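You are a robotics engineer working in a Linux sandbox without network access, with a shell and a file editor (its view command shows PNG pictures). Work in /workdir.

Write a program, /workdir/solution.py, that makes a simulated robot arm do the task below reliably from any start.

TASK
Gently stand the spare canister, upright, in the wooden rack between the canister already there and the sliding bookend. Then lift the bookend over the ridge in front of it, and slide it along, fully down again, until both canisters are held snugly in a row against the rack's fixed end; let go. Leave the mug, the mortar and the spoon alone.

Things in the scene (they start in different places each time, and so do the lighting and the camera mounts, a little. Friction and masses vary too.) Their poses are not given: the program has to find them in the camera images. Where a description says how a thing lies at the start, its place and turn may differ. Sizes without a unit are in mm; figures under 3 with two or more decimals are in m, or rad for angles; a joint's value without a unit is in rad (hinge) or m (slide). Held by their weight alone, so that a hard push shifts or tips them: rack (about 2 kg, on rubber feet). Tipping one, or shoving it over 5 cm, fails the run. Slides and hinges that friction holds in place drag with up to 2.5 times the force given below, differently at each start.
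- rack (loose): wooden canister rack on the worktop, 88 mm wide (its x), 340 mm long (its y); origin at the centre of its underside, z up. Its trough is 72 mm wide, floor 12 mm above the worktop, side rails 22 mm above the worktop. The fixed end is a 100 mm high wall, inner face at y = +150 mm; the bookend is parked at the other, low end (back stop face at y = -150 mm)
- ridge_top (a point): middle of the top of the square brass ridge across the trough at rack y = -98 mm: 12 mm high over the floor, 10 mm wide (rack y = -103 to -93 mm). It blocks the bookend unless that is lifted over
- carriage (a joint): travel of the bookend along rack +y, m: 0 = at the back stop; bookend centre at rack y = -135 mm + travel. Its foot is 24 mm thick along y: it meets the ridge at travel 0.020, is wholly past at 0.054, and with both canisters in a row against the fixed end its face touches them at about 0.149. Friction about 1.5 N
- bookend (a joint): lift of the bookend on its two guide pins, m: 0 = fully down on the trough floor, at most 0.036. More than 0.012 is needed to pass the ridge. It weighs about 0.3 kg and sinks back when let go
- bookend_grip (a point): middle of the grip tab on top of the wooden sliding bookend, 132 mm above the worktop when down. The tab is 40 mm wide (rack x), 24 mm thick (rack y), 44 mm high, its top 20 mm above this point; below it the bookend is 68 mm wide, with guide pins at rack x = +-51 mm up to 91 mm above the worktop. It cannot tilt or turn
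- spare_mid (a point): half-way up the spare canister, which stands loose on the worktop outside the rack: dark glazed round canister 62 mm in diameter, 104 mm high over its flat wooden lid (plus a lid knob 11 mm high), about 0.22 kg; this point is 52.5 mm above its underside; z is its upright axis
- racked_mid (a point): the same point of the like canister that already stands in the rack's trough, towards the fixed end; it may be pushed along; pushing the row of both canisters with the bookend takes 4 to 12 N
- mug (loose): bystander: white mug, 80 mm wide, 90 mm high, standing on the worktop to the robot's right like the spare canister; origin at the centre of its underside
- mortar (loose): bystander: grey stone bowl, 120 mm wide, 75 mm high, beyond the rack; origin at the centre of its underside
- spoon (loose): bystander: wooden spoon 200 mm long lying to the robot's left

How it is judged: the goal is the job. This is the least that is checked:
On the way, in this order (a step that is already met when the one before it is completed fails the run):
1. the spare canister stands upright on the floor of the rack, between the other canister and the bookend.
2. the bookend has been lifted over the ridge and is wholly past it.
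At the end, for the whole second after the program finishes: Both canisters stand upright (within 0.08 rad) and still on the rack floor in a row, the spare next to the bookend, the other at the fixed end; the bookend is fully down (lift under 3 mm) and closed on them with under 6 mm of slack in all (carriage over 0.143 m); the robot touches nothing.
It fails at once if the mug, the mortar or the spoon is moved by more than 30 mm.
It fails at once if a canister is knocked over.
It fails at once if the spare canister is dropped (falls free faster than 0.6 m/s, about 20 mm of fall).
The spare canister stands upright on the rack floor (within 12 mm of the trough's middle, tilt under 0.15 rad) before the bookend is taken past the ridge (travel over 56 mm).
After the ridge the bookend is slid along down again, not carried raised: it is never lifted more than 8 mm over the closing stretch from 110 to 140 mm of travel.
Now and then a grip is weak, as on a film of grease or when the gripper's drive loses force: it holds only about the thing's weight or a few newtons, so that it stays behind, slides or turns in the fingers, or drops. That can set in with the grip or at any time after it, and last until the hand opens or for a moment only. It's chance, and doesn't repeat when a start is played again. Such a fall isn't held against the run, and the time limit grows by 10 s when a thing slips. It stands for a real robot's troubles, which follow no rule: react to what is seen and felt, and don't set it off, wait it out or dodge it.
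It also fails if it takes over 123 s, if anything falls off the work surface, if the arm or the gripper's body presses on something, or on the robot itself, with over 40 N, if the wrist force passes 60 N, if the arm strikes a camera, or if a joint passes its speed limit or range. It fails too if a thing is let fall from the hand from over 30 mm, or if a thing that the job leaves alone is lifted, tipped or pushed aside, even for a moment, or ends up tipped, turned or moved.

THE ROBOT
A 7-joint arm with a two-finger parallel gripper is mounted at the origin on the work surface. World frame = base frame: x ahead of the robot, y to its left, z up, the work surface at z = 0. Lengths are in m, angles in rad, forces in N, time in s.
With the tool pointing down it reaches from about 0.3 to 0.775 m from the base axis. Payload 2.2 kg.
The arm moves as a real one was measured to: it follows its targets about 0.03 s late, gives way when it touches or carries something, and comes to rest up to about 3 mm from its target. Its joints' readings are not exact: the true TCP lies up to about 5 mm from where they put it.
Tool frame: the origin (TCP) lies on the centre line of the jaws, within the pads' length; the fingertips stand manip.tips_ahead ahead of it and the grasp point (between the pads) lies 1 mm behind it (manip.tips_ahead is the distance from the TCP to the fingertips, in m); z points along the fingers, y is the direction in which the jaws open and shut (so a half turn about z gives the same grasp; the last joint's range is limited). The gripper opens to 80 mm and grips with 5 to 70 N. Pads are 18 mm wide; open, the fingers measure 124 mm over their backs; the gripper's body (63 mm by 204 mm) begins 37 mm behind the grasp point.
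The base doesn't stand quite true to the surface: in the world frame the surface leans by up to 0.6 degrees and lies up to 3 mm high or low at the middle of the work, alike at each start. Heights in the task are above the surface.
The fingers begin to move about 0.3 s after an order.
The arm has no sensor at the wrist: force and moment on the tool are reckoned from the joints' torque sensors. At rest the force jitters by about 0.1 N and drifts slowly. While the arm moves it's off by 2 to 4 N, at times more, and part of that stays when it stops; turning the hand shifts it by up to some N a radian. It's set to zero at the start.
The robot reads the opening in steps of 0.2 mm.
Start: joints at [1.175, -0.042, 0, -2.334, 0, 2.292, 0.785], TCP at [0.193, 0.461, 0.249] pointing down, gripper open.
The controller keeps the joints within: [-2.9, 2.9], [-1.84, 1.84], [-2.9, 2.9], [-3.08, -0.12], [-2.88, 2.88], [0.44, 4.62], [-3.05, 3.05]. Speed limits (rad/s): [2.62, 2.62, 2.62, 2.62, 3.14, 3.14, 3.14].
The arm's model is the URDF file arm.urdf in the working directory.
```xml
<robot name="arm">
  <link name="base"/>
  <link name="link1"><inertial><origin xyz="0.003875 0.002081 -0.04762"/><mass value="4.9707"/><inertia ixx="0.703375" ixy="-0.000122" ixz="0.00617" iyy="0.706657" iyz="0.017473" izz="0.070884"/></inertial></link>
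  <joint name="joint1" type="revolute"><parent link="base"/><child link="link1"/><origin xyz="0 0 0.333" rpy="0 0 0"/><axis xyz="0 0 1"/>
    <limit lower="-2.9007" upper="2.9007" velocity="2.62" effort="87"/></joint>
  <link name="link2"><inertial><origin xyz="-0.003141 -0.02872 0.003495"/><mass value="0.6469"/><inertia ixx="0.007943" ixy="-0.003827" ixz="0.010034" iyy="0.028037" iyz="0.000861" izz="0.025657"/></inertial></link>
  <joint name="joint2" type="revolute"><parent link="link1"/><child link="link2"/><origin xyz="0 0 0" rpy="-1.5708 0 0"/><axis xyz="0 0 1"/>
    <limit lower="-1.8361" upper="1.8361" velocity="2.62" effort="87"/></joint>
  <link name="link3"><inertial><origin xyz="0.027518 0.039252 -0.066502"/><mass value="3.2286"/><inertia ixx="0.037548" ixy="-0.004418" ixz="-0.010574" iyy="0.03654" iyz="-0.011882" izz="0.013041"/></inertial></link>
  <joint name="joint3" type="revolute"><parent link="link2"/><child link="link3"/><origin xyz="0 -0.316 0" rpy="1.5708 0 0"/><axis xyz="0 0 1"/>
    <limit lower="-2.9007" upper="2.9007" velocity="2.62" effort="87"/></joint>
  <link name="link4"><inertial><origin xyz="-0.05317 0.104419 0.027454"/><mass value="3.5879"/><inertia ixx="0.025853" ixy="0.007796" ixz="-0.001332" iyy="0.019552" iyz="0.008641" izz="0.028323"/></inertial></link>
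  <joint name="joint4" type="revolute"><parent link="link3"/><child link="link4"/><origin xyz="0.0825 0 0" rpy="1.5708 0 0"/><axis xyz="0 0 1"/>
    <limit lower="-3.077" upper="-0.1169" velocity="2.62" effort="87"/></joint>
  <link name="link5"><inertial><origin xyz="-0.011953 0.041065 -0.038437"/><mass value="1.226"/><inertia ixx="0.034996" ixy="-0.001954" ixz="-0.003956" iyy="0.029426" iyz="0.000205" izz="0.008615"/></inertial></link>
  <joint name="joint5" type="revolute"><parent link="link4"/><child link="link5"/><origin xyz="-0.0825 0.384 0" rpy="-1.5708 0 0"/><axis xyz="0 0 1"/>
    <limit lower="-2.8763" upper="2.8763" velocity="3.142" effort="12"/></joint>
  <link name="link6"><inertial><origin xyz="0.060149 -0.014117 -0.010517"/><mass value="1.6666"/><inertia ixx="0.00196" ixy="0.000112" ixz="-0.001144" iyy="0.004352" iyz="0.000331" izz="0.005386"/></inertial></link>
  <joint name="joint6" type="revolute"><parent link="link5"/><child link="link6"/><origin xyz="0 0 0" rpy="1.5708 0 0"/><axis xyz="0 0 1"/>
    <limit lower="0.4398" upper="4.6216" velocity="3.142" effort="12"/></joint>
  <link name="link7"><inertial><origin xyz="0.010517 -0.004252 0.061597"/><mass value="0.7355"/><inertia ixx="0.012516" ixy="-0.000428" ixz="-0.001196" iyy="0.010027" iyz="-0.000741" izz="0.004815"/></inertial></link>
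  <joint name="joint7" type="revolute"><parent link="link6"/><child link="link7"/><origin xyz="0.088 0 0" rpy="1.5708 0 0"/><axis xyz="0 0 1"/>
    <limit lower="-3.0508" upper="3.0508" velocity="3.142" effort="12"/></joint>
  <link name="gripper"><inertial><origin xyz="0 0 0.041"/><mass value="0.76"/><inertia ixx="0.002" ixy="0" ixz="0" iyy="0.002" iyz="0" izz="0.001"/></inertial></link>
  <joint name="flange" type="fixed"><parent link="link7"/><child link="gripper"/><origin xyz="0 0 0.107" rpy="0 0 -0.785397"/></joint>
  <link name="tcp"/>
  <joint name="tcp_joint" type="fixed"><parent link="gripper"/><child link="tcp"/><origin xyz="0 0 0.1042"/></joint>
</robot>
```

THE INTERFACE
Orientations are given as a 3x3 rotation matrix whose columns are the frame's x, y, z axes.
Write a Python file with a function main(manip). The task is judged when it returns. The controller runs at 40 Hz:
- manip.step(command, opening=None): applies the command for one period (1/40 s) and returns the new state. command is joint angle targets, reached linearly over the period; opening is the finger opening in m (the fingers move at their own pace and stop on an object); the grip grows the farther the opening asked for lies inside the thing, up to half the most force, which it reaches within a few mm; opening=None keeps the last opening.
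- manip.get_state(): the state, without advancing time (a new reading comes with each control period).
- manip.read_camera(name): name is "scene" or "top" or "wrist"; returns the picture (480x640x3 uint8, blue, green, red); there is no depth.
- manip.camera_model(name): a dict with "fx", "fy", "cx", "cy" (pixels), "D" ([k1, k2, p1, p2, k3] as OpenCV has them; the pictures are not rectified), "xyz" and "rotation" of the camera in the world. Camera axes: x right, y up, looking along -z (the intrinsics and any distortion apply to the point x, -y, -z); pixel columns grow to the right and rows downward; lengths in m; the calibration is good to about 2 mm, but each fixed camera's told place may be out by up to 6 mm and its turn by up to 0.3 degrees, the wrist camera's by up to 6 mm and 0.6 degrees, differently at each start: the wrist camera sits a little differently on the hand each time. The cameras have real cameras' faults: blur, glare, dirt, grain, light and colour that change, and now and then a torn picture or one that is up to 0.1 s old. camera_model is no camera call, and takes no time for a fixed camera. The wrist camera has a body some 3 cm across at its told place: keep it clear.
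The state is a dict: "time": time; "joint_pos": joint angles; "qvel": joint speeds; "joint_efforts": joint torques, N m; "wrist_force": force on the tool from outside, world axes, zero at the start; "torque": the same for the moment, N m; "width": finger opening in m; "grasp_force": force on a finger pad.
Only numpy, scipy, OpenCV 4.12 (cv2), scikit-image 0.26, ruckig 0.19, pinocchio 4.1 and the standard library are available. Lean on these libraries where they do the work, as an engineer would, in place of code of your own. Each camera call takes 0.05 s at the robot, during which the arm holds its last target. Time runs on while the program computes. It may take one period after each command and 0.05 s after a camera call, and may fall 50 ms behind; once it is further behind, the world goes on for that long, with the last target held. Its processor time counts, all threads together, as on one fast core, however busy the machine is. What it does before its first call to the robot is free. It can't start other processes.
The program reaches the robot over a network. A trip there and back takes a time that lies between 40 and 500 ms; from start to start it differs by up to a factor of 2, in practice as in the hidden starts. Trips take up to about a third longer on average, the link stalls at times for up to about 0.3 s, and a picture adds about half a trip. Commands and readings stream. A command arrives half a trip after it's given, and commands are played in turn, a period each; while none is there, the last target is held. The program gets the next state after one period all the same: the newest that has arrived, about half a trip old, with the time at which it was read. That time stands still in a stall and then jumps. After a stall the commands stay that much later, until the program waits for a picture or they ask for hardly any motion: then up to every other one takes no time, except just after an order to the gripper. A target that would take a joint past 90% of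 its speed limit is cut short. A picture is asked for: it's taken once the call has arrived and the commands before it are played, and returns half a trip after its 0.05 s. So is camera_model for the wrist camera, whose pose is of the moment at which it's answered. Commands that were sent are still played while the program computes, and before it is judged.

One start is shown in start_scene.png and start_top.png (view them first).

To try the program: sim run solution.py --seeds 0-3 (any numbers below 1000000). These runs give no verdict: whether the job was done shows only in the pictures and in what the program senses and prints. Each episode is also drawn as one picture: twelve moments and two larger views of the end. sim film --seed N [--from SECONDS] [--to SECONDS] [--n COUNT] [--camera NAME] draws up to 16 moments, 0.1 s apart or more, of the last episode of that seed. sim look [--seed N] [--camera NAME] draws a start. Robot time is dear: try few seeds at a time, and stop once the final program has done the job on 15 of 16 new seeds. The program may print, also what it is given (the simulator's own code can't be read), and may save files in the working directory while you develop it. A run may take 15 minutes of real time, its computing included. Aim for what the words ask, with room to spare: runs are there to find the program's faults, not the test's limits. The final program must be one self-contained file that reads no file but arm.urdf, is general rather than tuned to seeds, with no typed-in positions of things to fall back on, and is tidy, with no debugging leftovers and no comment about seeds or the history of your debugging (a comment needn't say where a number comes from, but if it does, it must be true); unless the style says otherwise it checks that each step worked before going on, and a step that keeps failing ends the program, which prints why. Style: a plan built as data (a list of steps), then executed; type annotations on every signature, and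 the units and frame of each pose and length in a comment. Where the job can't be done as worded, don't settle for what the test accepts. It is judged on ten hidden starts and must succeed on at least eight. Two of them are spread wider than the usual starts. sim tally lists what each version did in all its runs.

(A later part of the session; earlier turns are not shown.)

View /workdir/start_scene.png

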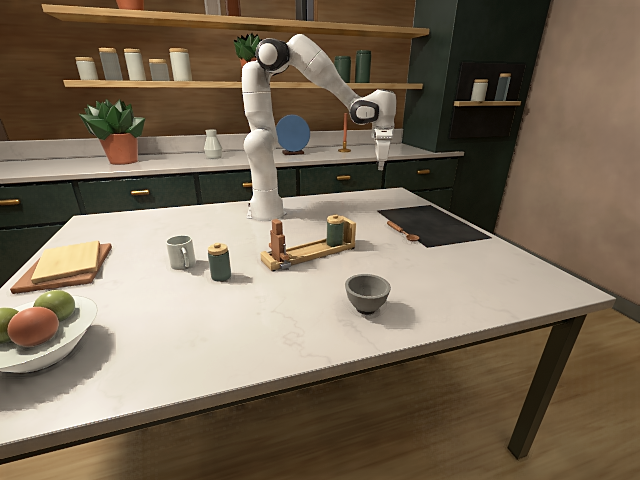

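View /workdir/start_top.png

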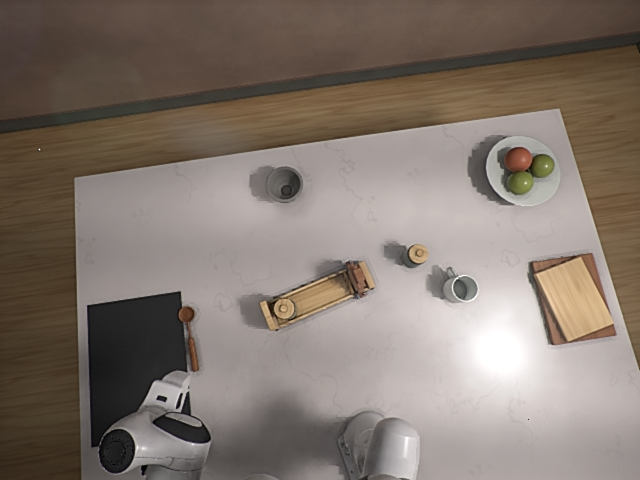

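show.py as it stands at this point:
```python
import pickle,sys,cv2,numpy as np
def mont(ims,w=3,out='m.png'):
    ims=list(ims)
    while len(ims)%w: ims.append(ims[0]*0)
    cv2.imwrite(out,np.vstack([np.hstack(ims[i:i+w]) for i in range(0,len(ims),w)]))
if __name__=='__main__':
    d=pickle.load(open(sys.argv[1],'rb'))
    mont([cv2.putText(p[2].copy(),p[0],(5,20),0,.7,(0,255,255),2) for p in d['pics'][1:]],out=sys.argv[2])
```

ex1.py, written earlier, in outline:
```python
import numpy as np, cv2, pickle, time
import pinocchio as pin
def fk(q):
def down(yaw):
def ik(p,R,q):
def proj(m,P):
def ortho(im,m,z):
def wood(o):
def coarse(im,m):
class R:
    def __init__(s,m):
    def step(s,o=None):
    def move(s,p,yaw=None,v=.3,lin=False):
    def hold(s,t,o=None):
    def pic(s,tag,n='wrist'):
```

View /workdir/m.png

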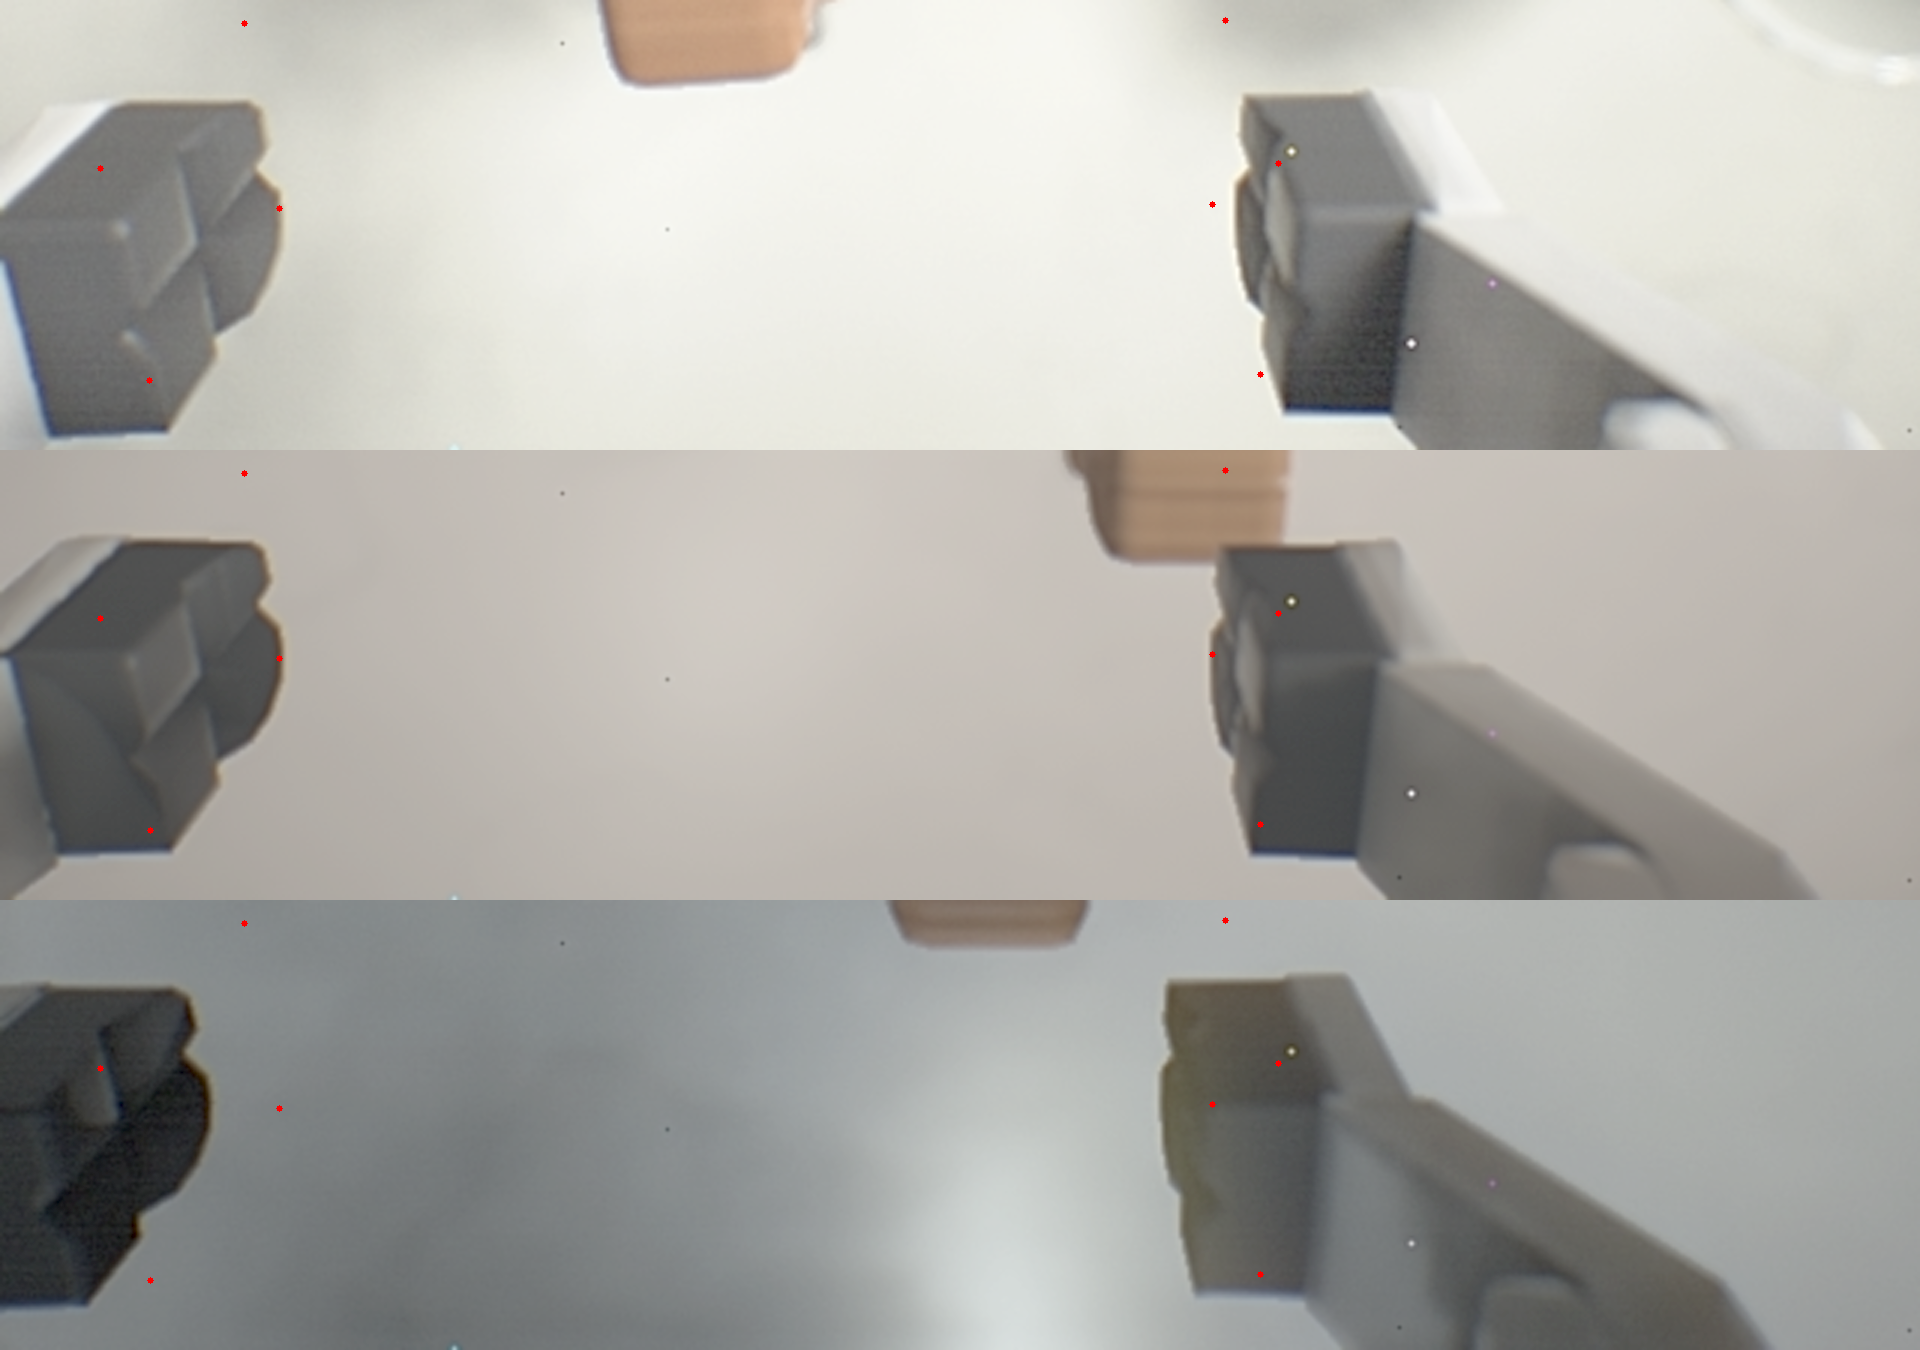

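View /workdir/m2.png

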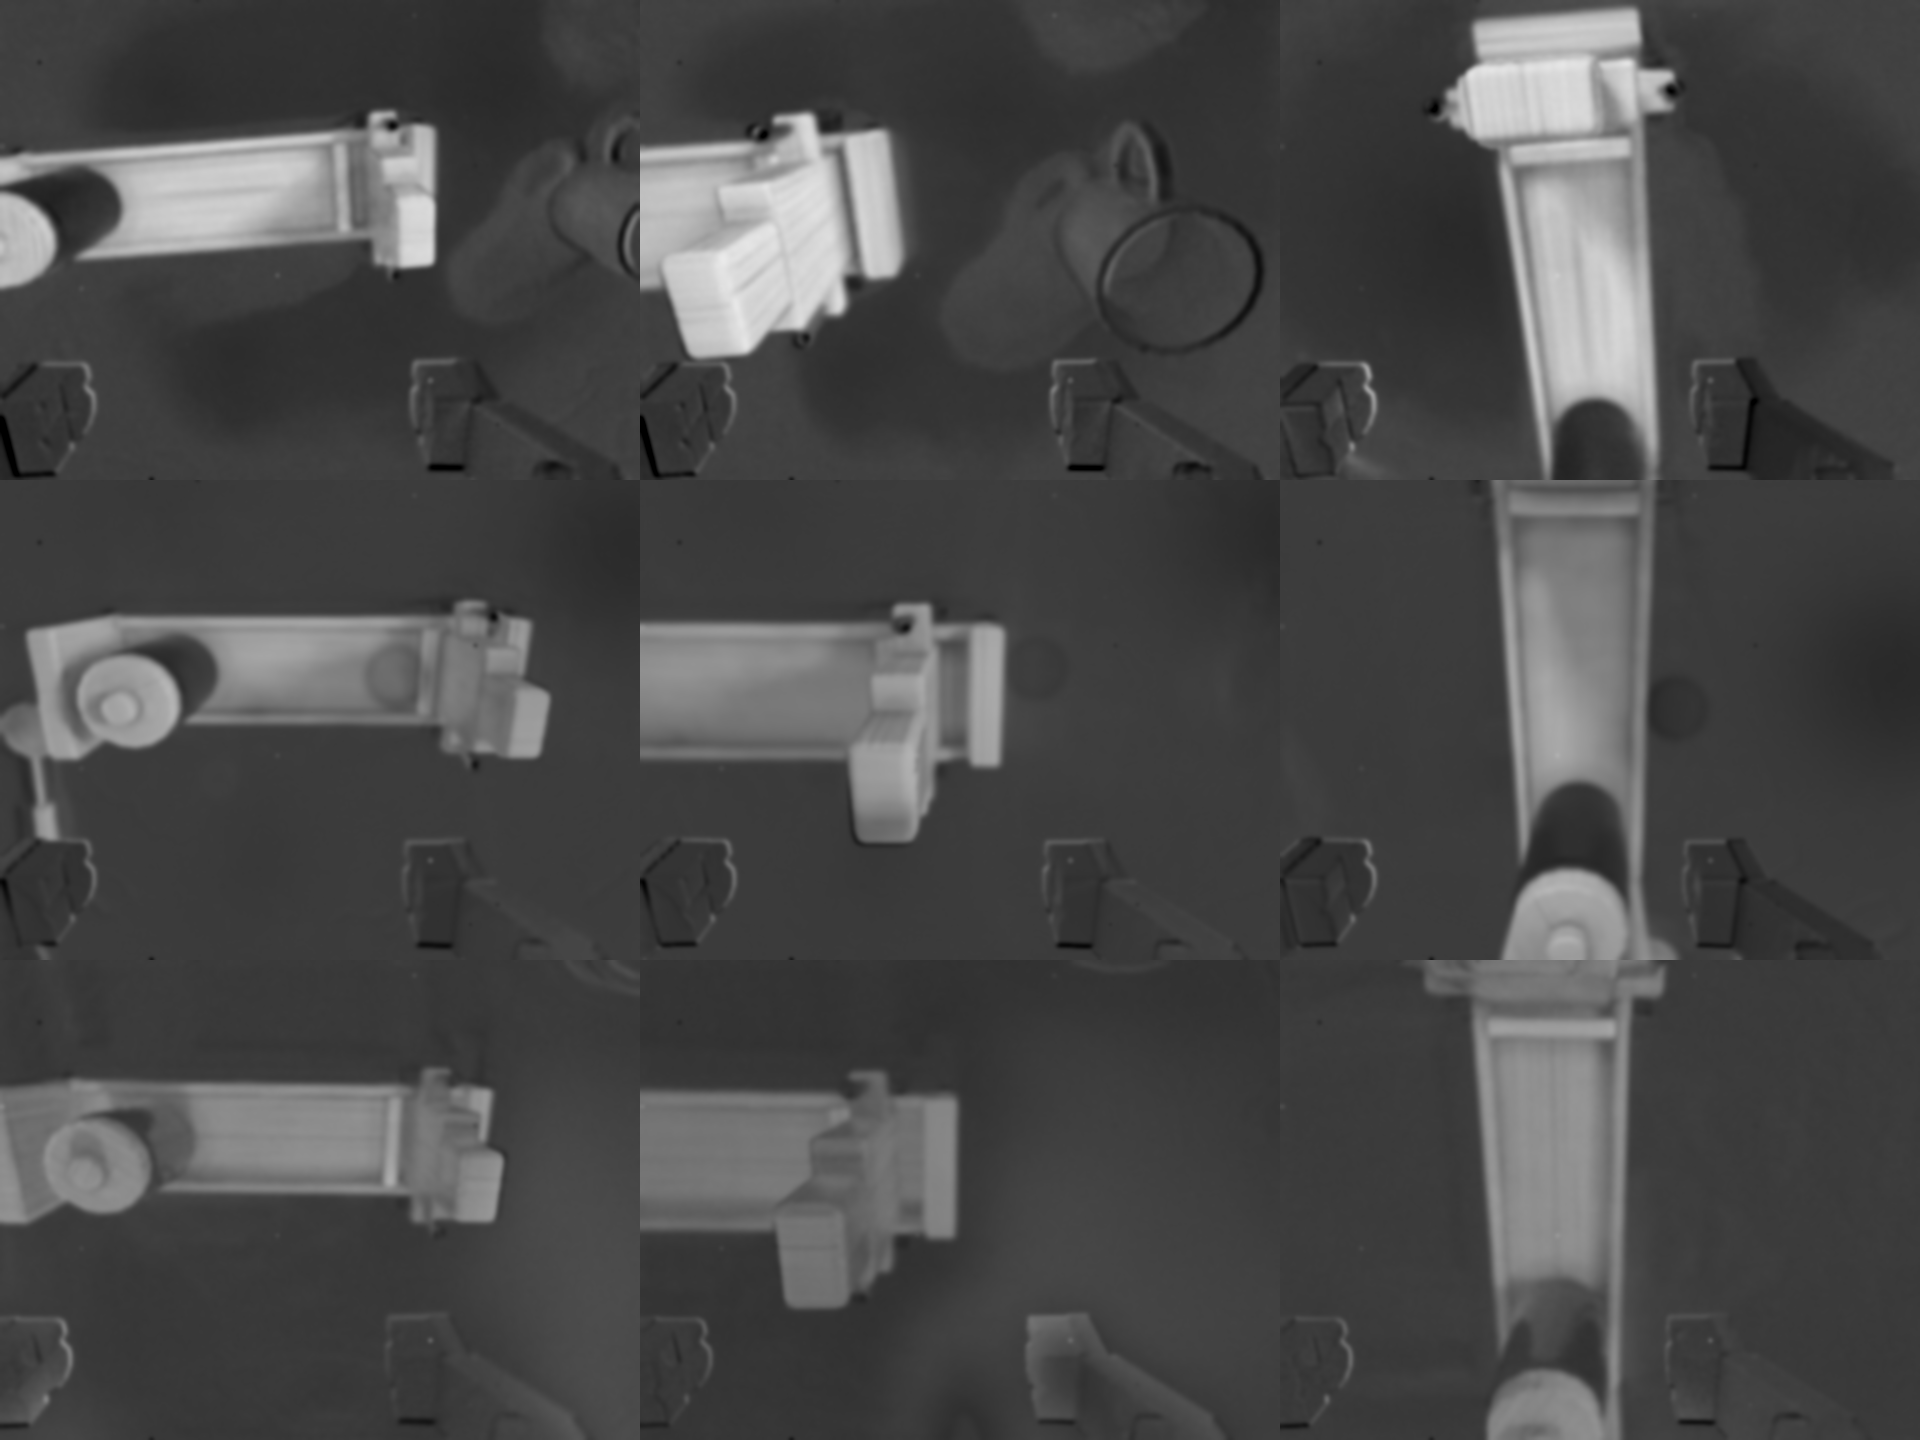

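```bash
cd /workdir; cat > vis.py <<'E'
from __future__ import annotations
from dataclasses import dataclass, field, replace
from typing import Any, Callable, Sequence
import cv2, numpy as np
from scipy.optimize import least_squares
Array = np.ndarray
Estimate = dict[str, Array]
OTHER, WOOD, UNSURE = 0, 1, 2

def pose(xyz, rotvec=(0.,0.,0.)):
    out = np.eye(4)
    out[:3, :3] = cv2.Rodrigues(np.array(rotvec, float))[0]
    out[:3, 3] = xyz
    return out
def apply(frame, points): return points @ frame[:3, :3].T + frame[:3, 3]

@dataclass(frozen=True)
class Solid:
    body: str
    centre: tuple
    half: tuple
    look: int = WOOD
    is_round: bool = False

G=dict(lid_r=.0295,lid_lo=.097,lid_hi=.104,stop=.036,base=.003,shoulder=.108,wallw=.044,tabw=.02,tabt=.012,tabtop=.152,railw=.044)
def box(body,x,y,z,look=WOOD,is_round=False):
    s=np.array([x,y,z]); return Solid(body,s.mean(1),(s[:,1]-s[:,0])/2,look,is_round)
def drum(body,r,z,look): return box(body,(-r,r),(-r,r),z,look,True)
def make():
    g=G
    S=[box('rack',(-g['railw'],g['railw']),(-.17,.17),(g['base'],.012)),
       box('rack',(-g['railw'],-.036),(-.17,.17),(g['base'],.022)),box('rack',(.036,g['railw']),(-.17,.17),(g['base'],.022)),
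       box('rack',(-g['wallw'],g['wallw']),(.15,.17),(g['base'],.1)),box('rack',(-g['wallw'],g['wallw']),(-.17,-.15),(g['base'],g['stop'])),
       box('bookend',(-.034,.034),(-.012,.012),(.012,g['shoulder'])),box('bookend',(-g['tabw'],g['tabw']),(-g['tabt'],g['tabt']),(g['shoulder'],g['tabtop'])),
       box('bookend',(.036,.062),(-.024,.024),(0,.03),UNSURE),box('bookend',(-.062,-.036),(-.024,.024),(0,.03),UNSURE),
       box('bookend',(.036,.062),(-.012,.012),(0,.095),UNSURE),box('bookend',(-.062,-.036),(-.012,.012),(0,.095),UNSURE)]
    for b in('racked','spare'):
        S+=[drum(b,.031,(0,g['lid_lo']),OTHER),drum(b,g['lid_r'],(g['lid_lo'],g['lid_hi']),WOOD),drum(b,.009,(.104,.115),WOOD)]
    S+=[box('left',(-.014,.014),(-.03,.002),(-.04,.012),UNSURE),box('right',(-.014,.014),(-.002,.03),(-.04,.012),UNSURE)]
    return S
SOLIDS=make()

class View:
    def __init__(self,image,lens,eye,tool=None,width=0.):
        self.image,self.lens,self.eye,self.tool,self.width=image,lens,eye,tool,width
        self.K=np.array([[lens['fx'],0,lens['cx']],[0,lens['fy'],lens['cy']],[0,0,1]])
        s=cv2.GaussianBlur(cv2.medianBlur(image,3).astype(np.float32),(0,0),1.5 if tool is not None else .7)
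        c=s[::8,::8].reshape(-1,3)+1; ratio=c[:,2]/c[:,0]
        w=np.median(c/c.mean(1,keepdims=True),0)
        n=s/w; self.wood=(n[...,2]-n[...,0]).astype(np.float32); self.grey=n.mean(2).astype(np.float32)
    def camera(self,est):
        if self.tool is None: return self.eye
        return self.tool@pose((0,0,0),est['hand'])@pose(est['mount'][:3])@self.eye@pose((0,0,0),est['mount'][3:])
    def frame(self,est,body):
        if body=='spare': return pose(est['spare'][:3],(*est['spare'][3:],0))
        if body in('left','right'): return self.tool@pose((0,0,0),est['hand'])@pose((0,self.width/2*(1 if body=='right' else -1),0))
        r=est['rack']; F=pose(r[:3],(r[4],r[5],0))@pose((0,0,0),(0,0,r[3]))
        if body=='bookend': return F@pose((0,-.135+est['bookend'][0],est['bookend'][1]))
        if body=='racked': return F@pose((*est['racked'],.012))
        return F
    def pixels(self,c):
        xy=c[...,:2]/np.maximum(c[...,2:],1e-3); x,y=xy[...,0],xy[...,1]
        k1,k2,p1,p2,k3=self.lens['D']; r=x*x+y*y; f=1+r*(k1+r*(k2+r*k3))
        return np.stack([x*f+2*p1*x*y+p2*(r+2*x*x),y*f+p1*(r+2*y*y)+2*p2*x*y],-1)*np.diag(self.K)[:2]+self.K[:2,2]
    def to_cam(self,est,body): return np.linalg.inv(self.camera(est))@self.frame(est,body)
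    def solids(self): return [s for s in SOLIDS if self.tool is not None or s.body not in('left','right')]
    def cast(self,est,uv):
        rays=np.c_[cv2.undistortPoints(uv.reshape(-1,1,2),self.K,self.lens['D'])[:,0],np.ones(len(uv))]
        depth=np.full(len(uv),np.inf); look=np.full(len(uv),OTHER)
        for s in self.solids():
            F=np.linalg.inv(self.to_cam(est,s.body)); o=(F[:3,3]-s.centre)/s.half; d=rays@F[:3,:3].T/s.half+1e-12
            t=(np.array([-1,1])[:,None,None]-o)/d; near,far=t.min(0).max(1),t.max(0).min(1)
            if s.is_round:
                a=(d[:,:2]**2).sum(1); b=d[:,:2]@o[:2]; disc=b*b-a*(o[:2]@o[:2]-1); root=np.sqrt(np.maximum(disc,0))
                near=np.maximum(near,(-b-root)/a); far=np.minimum(far,(-b+root)/a)
            hit=(near<far)&(near>0)&(near<depth); depth[hit]=near[hit]; look[hit]=s.look
        return look,depth

def edge_points(s,eye,gap=.004):
    c,h=np.array(s.centre),np.array(s.half); P=[];T=[]
    def line(a,b):
        n=max(2,int(np.linalg.norm(b-a)/gap)); u=(np.arange(n)[:,None]+.5)/n; P.append(a+u*(b-a)); T.append(np.tile((b-a)/np.linalg.norm(b-a),(n,1)))
    if s.is_round:
        a=np.linspace(0,2*np.pi,64,endpoint=False)
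        for z in(-1,1):
            P.append(c+h*np.c_[np.cos(a),np.sin(a),a*0+z]); T.append(np.c_[-np.sin(a),np.cos(a),a*0])
        for sg in(-1,1):
            b=np.arctan2(eye[1],eye[0])+sg*np.arccos(min(1,h[0]/np.hypot(*eye[:2])))
            line(c+h*[np.cos(b),np.sin(b),-1],c+h*[np.cos(b),np.sin(b),1])
    else:
        for ax in range(3):
            for i in(-1,1):
                for j in(-1,1): line(c+h*np.roll([-1,i,j],ax),c+h*np.roll([1,i,j],ax))
    return np.vstack(P),np.vstack(T)

@dataclass
class Outline:
    view: View; body: str; points: Array; normals: Array; seen: Array; found: Array
    def misfit(self,est):
        uv=self.view.pixels(apply(self.view.to_cam(est,self.body),self.points))
        return ((self.seen-uv)*self.normals).sum(1)-(est['bloom'][0] if self.view.tool is not None else 0)

def search(img,uv,n,reach,floor):
    off=np.arange(-reach-2,reach+3.); g=(uv[:,None]+off[None,:,None]*n[:,None]).astype(np.float32)
    prof=cv2.remap(img,g[...,0],g[...,1],cv2.INTER_LINEAR,borderMode=cv2.BORDER_REPLICATE)
    fall=(prof[:,:-2]-prof[:,2:])/2; off=off[1:-1]
    peak=(fall[:,1:-1]>=fall[:,:-2])&(fall[:,1:-1]>=fall[:,2:])
    k=1+np.argmax(fall[:,1:-1]*peak*np.exp(-.5*(off[1:-1]/reach)**2),1); i=np.arange(len(k))
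    a,b,c=fall[i,k-1],fall[i,k],fall[i,k+1]
    sub=np.clip(.5*(a-c)/np.minimum(a-2*b+c,-1e-6),-1,1)
    return uv+(off[k]+sub)[:,None]*n,(b>floor)&peak[i,k-1]

def outline(view,est,body,reach):
    F=view.to_cam(est,body); eye=np.linalg.inv(F)[:3,3]
    P,T=map(np.vstack,zip(*[edge_points(s,eye) for s in SOLIDS if s.body==body and s.look!=UNSURE]))
    c=apply(F,P); uv=view.pixels(c); t=view.pixels(apply(F,P+1e-4*T))-uv; n=t[:,::-1]*[1,-1]/(np.linalg.norm(t,axis=1,keepdims=True)+1e-12)
    ok=(c[:,2]>.03)&(uv>6).all(1)&(uv<[634,474]).all(1)&(np.abs(c[:,:2]/c[:,2:]).max(1)<1)
    P,c,uv,n=P[ok],c[ok],uv[ok],n[ok]
    if not len(P): return None
    clear=5 if view.tool is not None else 2
    look,depth=view.cast(est,(uv+np.array([-clear,-.2,.2,clear])[:,None,None]*n).reshape(-1,2)); look=look.reshape(4,-1); depth=depth.reshape(4,-1)
    ok=(look[0]==look[1])&(look[2]==look[3])&(look[1]+look[2]==WOOD)&(np.abs(depth[1:3].min(0)-c[:,2])<.004)
    n=n*np.where(look[1]==WOOD,1,-1)[:,None]
    if not ok.any(): return None
    return Outline(view,body,P[ok],n[ok],*search(view.wood,uv[ok],n[ok],reach,.8))

def fit(views,est,spread,bodies,reaches=(20,10,5,4),extra=None):
    names=list(spread); sig=np.concatenate([spread[n] for n in names]); cuts=np.cumsum([len(spread[n]) for n in names])[:-1]
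    def moved(x): return {**est,**{n:est[n]+d for n,d in zip(names,np.split(x*sig,cuts))}}
    x=np.zeros(len(sig))
    for reach in reaches:
        O=[o for v in views for b in bodies if (o:=outline(v,moved(x),b,reach)) is not None]
        if extra: O+=extra(moved(x),reach)
        def res(x):
            e=moved(x); r=np.concatenate([o.misfit(e)[o.found] for o in O]); s=reach/4
            return np.r_[np.sign(r)*s*np.sqrt(np.log1p((r/s)**2))/2,x]
        x=least_squares(res,x,max_nfev=6,ftol=1e-3).x
    return moved(x),O
def draw(v,e,O,z=1):
    im=(255*(v.image/255)**.7).astype(np.uint8); im=cv2.resize(im,None,fx=z,fy=z)
    for o in O:
        if o.view is v:
            uv=v.pixels(apply(v.to_cam(e,o.body),o.points)); r=o.misfit(e)
            for p,f,rr in zip(uv,o.found,r): cv2.circle(im,tuple(int(round(k)) for k in (p+.5)*z-.5),1,(0,255,0) if f and abs(rr)<1.5 else (0,0,255) if f else (255,0,0),-1)
    return im
E
cat > t2.py <<'E'
import pickle,glob,cv2,numpy as np,time
from show import mont
from ex1 import fk
from vis import *
np.set_printoptions(precision=2,suppress=True,linewidth=150)
def eye(m):
    T=np.eye(4); T[:3,:3]=m['rotation']*[1,-1,-1]; T[:3,3]=m['xyz']; return T
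def tool(q):
    T=np.eye(4); T[:3,3],T[:3,:3]=fk(q); return T
def load(f):
    d=pickle.load(open(f,'rb')); he=np.linalg.inv(tool(d['q0']))@eye(d['wm'])
    V={t:View(im,m,eye(m)) if m else View(im,d['wm'],he,tool(s['joint_pos']),s['width']) for t,n,im,s,m in d['pics']}
    e=dict(rack=np.r_[d['c'],0,d['a'],0,0],bookend=np.array([.003,0]),racked=np.array([0,.1]),spare=np.r_[d['sp'],0,0,0],mount=np.zeros(6),hand=np.zeros(3),bloom=np.zeros(1))
    return V,e
if __name__=='__main__':
  out={}
  for i,f in enumerate(sorted(glob.glob('d/ex1*'))):
    V,e=load(f); t=time.time()
    e,O=fit([V['top']],e,dict(rack=[.02,.02,0,.1,0,0],bookend=[.005,0],racked=[.002,.02],spare=[.01,.01,0,0,0]),['rack','bookend','racked','spare'],(8,4,3))
    print(f,{k:v*1e3 for k,v in e.items()}); ims=[draw(V['top'],e,O,2)[200:680,400:1040]]
    W=[V[k] for k in 'r1 r2 r3 r4 r5 r6 r7 s1 s2 s3'.split()]
    e,O=fit(W,e,dict(rack=[.02,.02,.01,.1,.01,.01],bookend=[.005,0],racked=[.003,.02],spare=[.01,.01,.01,0,0],mount=[.005]*3+[.007]*3,hand=[.004]*3,bloom=[1]),['rack','bookend','racked','spare'],(30,20,10,5,4))
    print({k:v*1e3 for k,v in e.items()},time.time()-t); out[f]=e
    for b in['rack','bookend','racked','spare']:
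        r=np.concatenate([o.misfit(e)[o.found] for o in O if o.body==b]); print(b,len(r),np.median(r),np.median(abs(r)))
    mont(ims+[draw(v,e,O) for v in W],3,f'm{i}.png')
  pickle.dump(out,open('d/fit1.pk','wb'))
E
python3 t2.py
```

View /workdir/m1.png

```text
d/ex1_5441.pk {'rack': array([ 550.22,  -17.28,    0.  , -284.72,    0.  ,    0.  ]), 'bookend': array([3., 0.]), 'racked': array([-0.4 , 94.57]), 'spare': array([ 600.37, -383.61,    0.  ,    0.  ,    0.  ]), 'mount': array([0., 0., 0., 0., 0., 0.]), 'hand': array([0., 0., 0.]), 'bloom': array([0.])}
{'rack': array([ 546.95,   -9.23,    2.35, -283.29,    5.95,   29.84]), 'bookend': array([-9.45,  0.  ]), 'racked': array([12.53, 76.55]), 'spare': array([ 597.47, -384.49,    0.33,    0.  ,    0.  ]), 'mount': array([ 4.79, -1.12,  0.72, -1.01,  4.87, -2.57]), 'hand': array([-1.31, -0.62, -1.39]), 'bloom': array([99.23])} 2.084646224975586
rack 609 0.02470633238207119 0.36280481722554225
bookend 7 -0.1417708858317088 0.2240981261613665
racked 24 -1.4924010949295936 2.115245630557826
spare 200 -0.3011413688354796 1.1970551893339372
d/ex1_5505.pk {'rack': array([ 551.8 ,  162.4 ,    0.  , -235.51,    0.  ,    0.  ]), 'bookend': array([3., 0.]), 'racked': array([  0.53, 106.59]), 'spare': array([ 644.1 , -267.77,    0.  ,    0.  ,    0.  ]), 'mount': array([0., 0., 0., 0., 0., 0.]), 'hand': array([0., 0., 0.]), 'bloom': array([0.])}
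{'rack': array([ 544.5 ,  161.75,   -1.01, -237.51,   -1.31,    6.7 ]), 'bookend': array([16.85,  0.  ]), 'racked': array([  1.04, 106.3 ]), 'spare': array([ 638.33, -268.67,    0.24,    0.  ,    0.  ]), 'mount': array([  6.47,   0.14,  -1.44,   0.43,   0.7 , -10.12]), 'hand': array([ 0.79, -0.14, -3.28]), 'bloom': array([116.06])} 1.70289945602417
rack 1241 -0.007732954582224255 0.5023967076957497
bookend 47 -0.5216773726736602 1.1112654022925714
racked 262 0.36961959876757905 1.0086931671827026
spare 202 -0.22841897146166457 0.800783782975746
d/ex1_5686.pk {'rack': array([563.88, 235.04,   0.  , 268.63,   0.  ,   0.  ]), 'bookend': array([3., 0.]), 'racked': array([-0.92, 93.9 ]), 'spare': array([ 352.63, -296.59,    0.  ,    0.  ,    0.  ]), 'mount': array([0., 0., 0., 0., 0., 0.]), 'hand': array([0., 0., 0.]), 'bloom': array([0.])}
{'rack': array([568.26, 227.97,  -0.74, 267.98,  -4.8 ,  10.62]), 'bookend': array([13.17,  0.  ]), 'racked': array([-1.16, 93.25]), 'spare': array([ 356.99, -307.52,    0.44,    0.  ,    0.  ]), 'mount': array([ 3.68,  4.01, -0.3 ,  1.65,  4.57, -0.01]), 'hand': array([-1.21,  0.35, -0.34]), 'bloom': array([-95.61])} 1.6797254085540771
rack 1107 0.03781095335756279 0.44818237671242567
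bookend 53 -0.39848591374498943 0.5185153207023904
racked 219 -0.027688110789487116 1.1367001677417503
spare 198 -0.1054785093482907 1.0462066473262612
```

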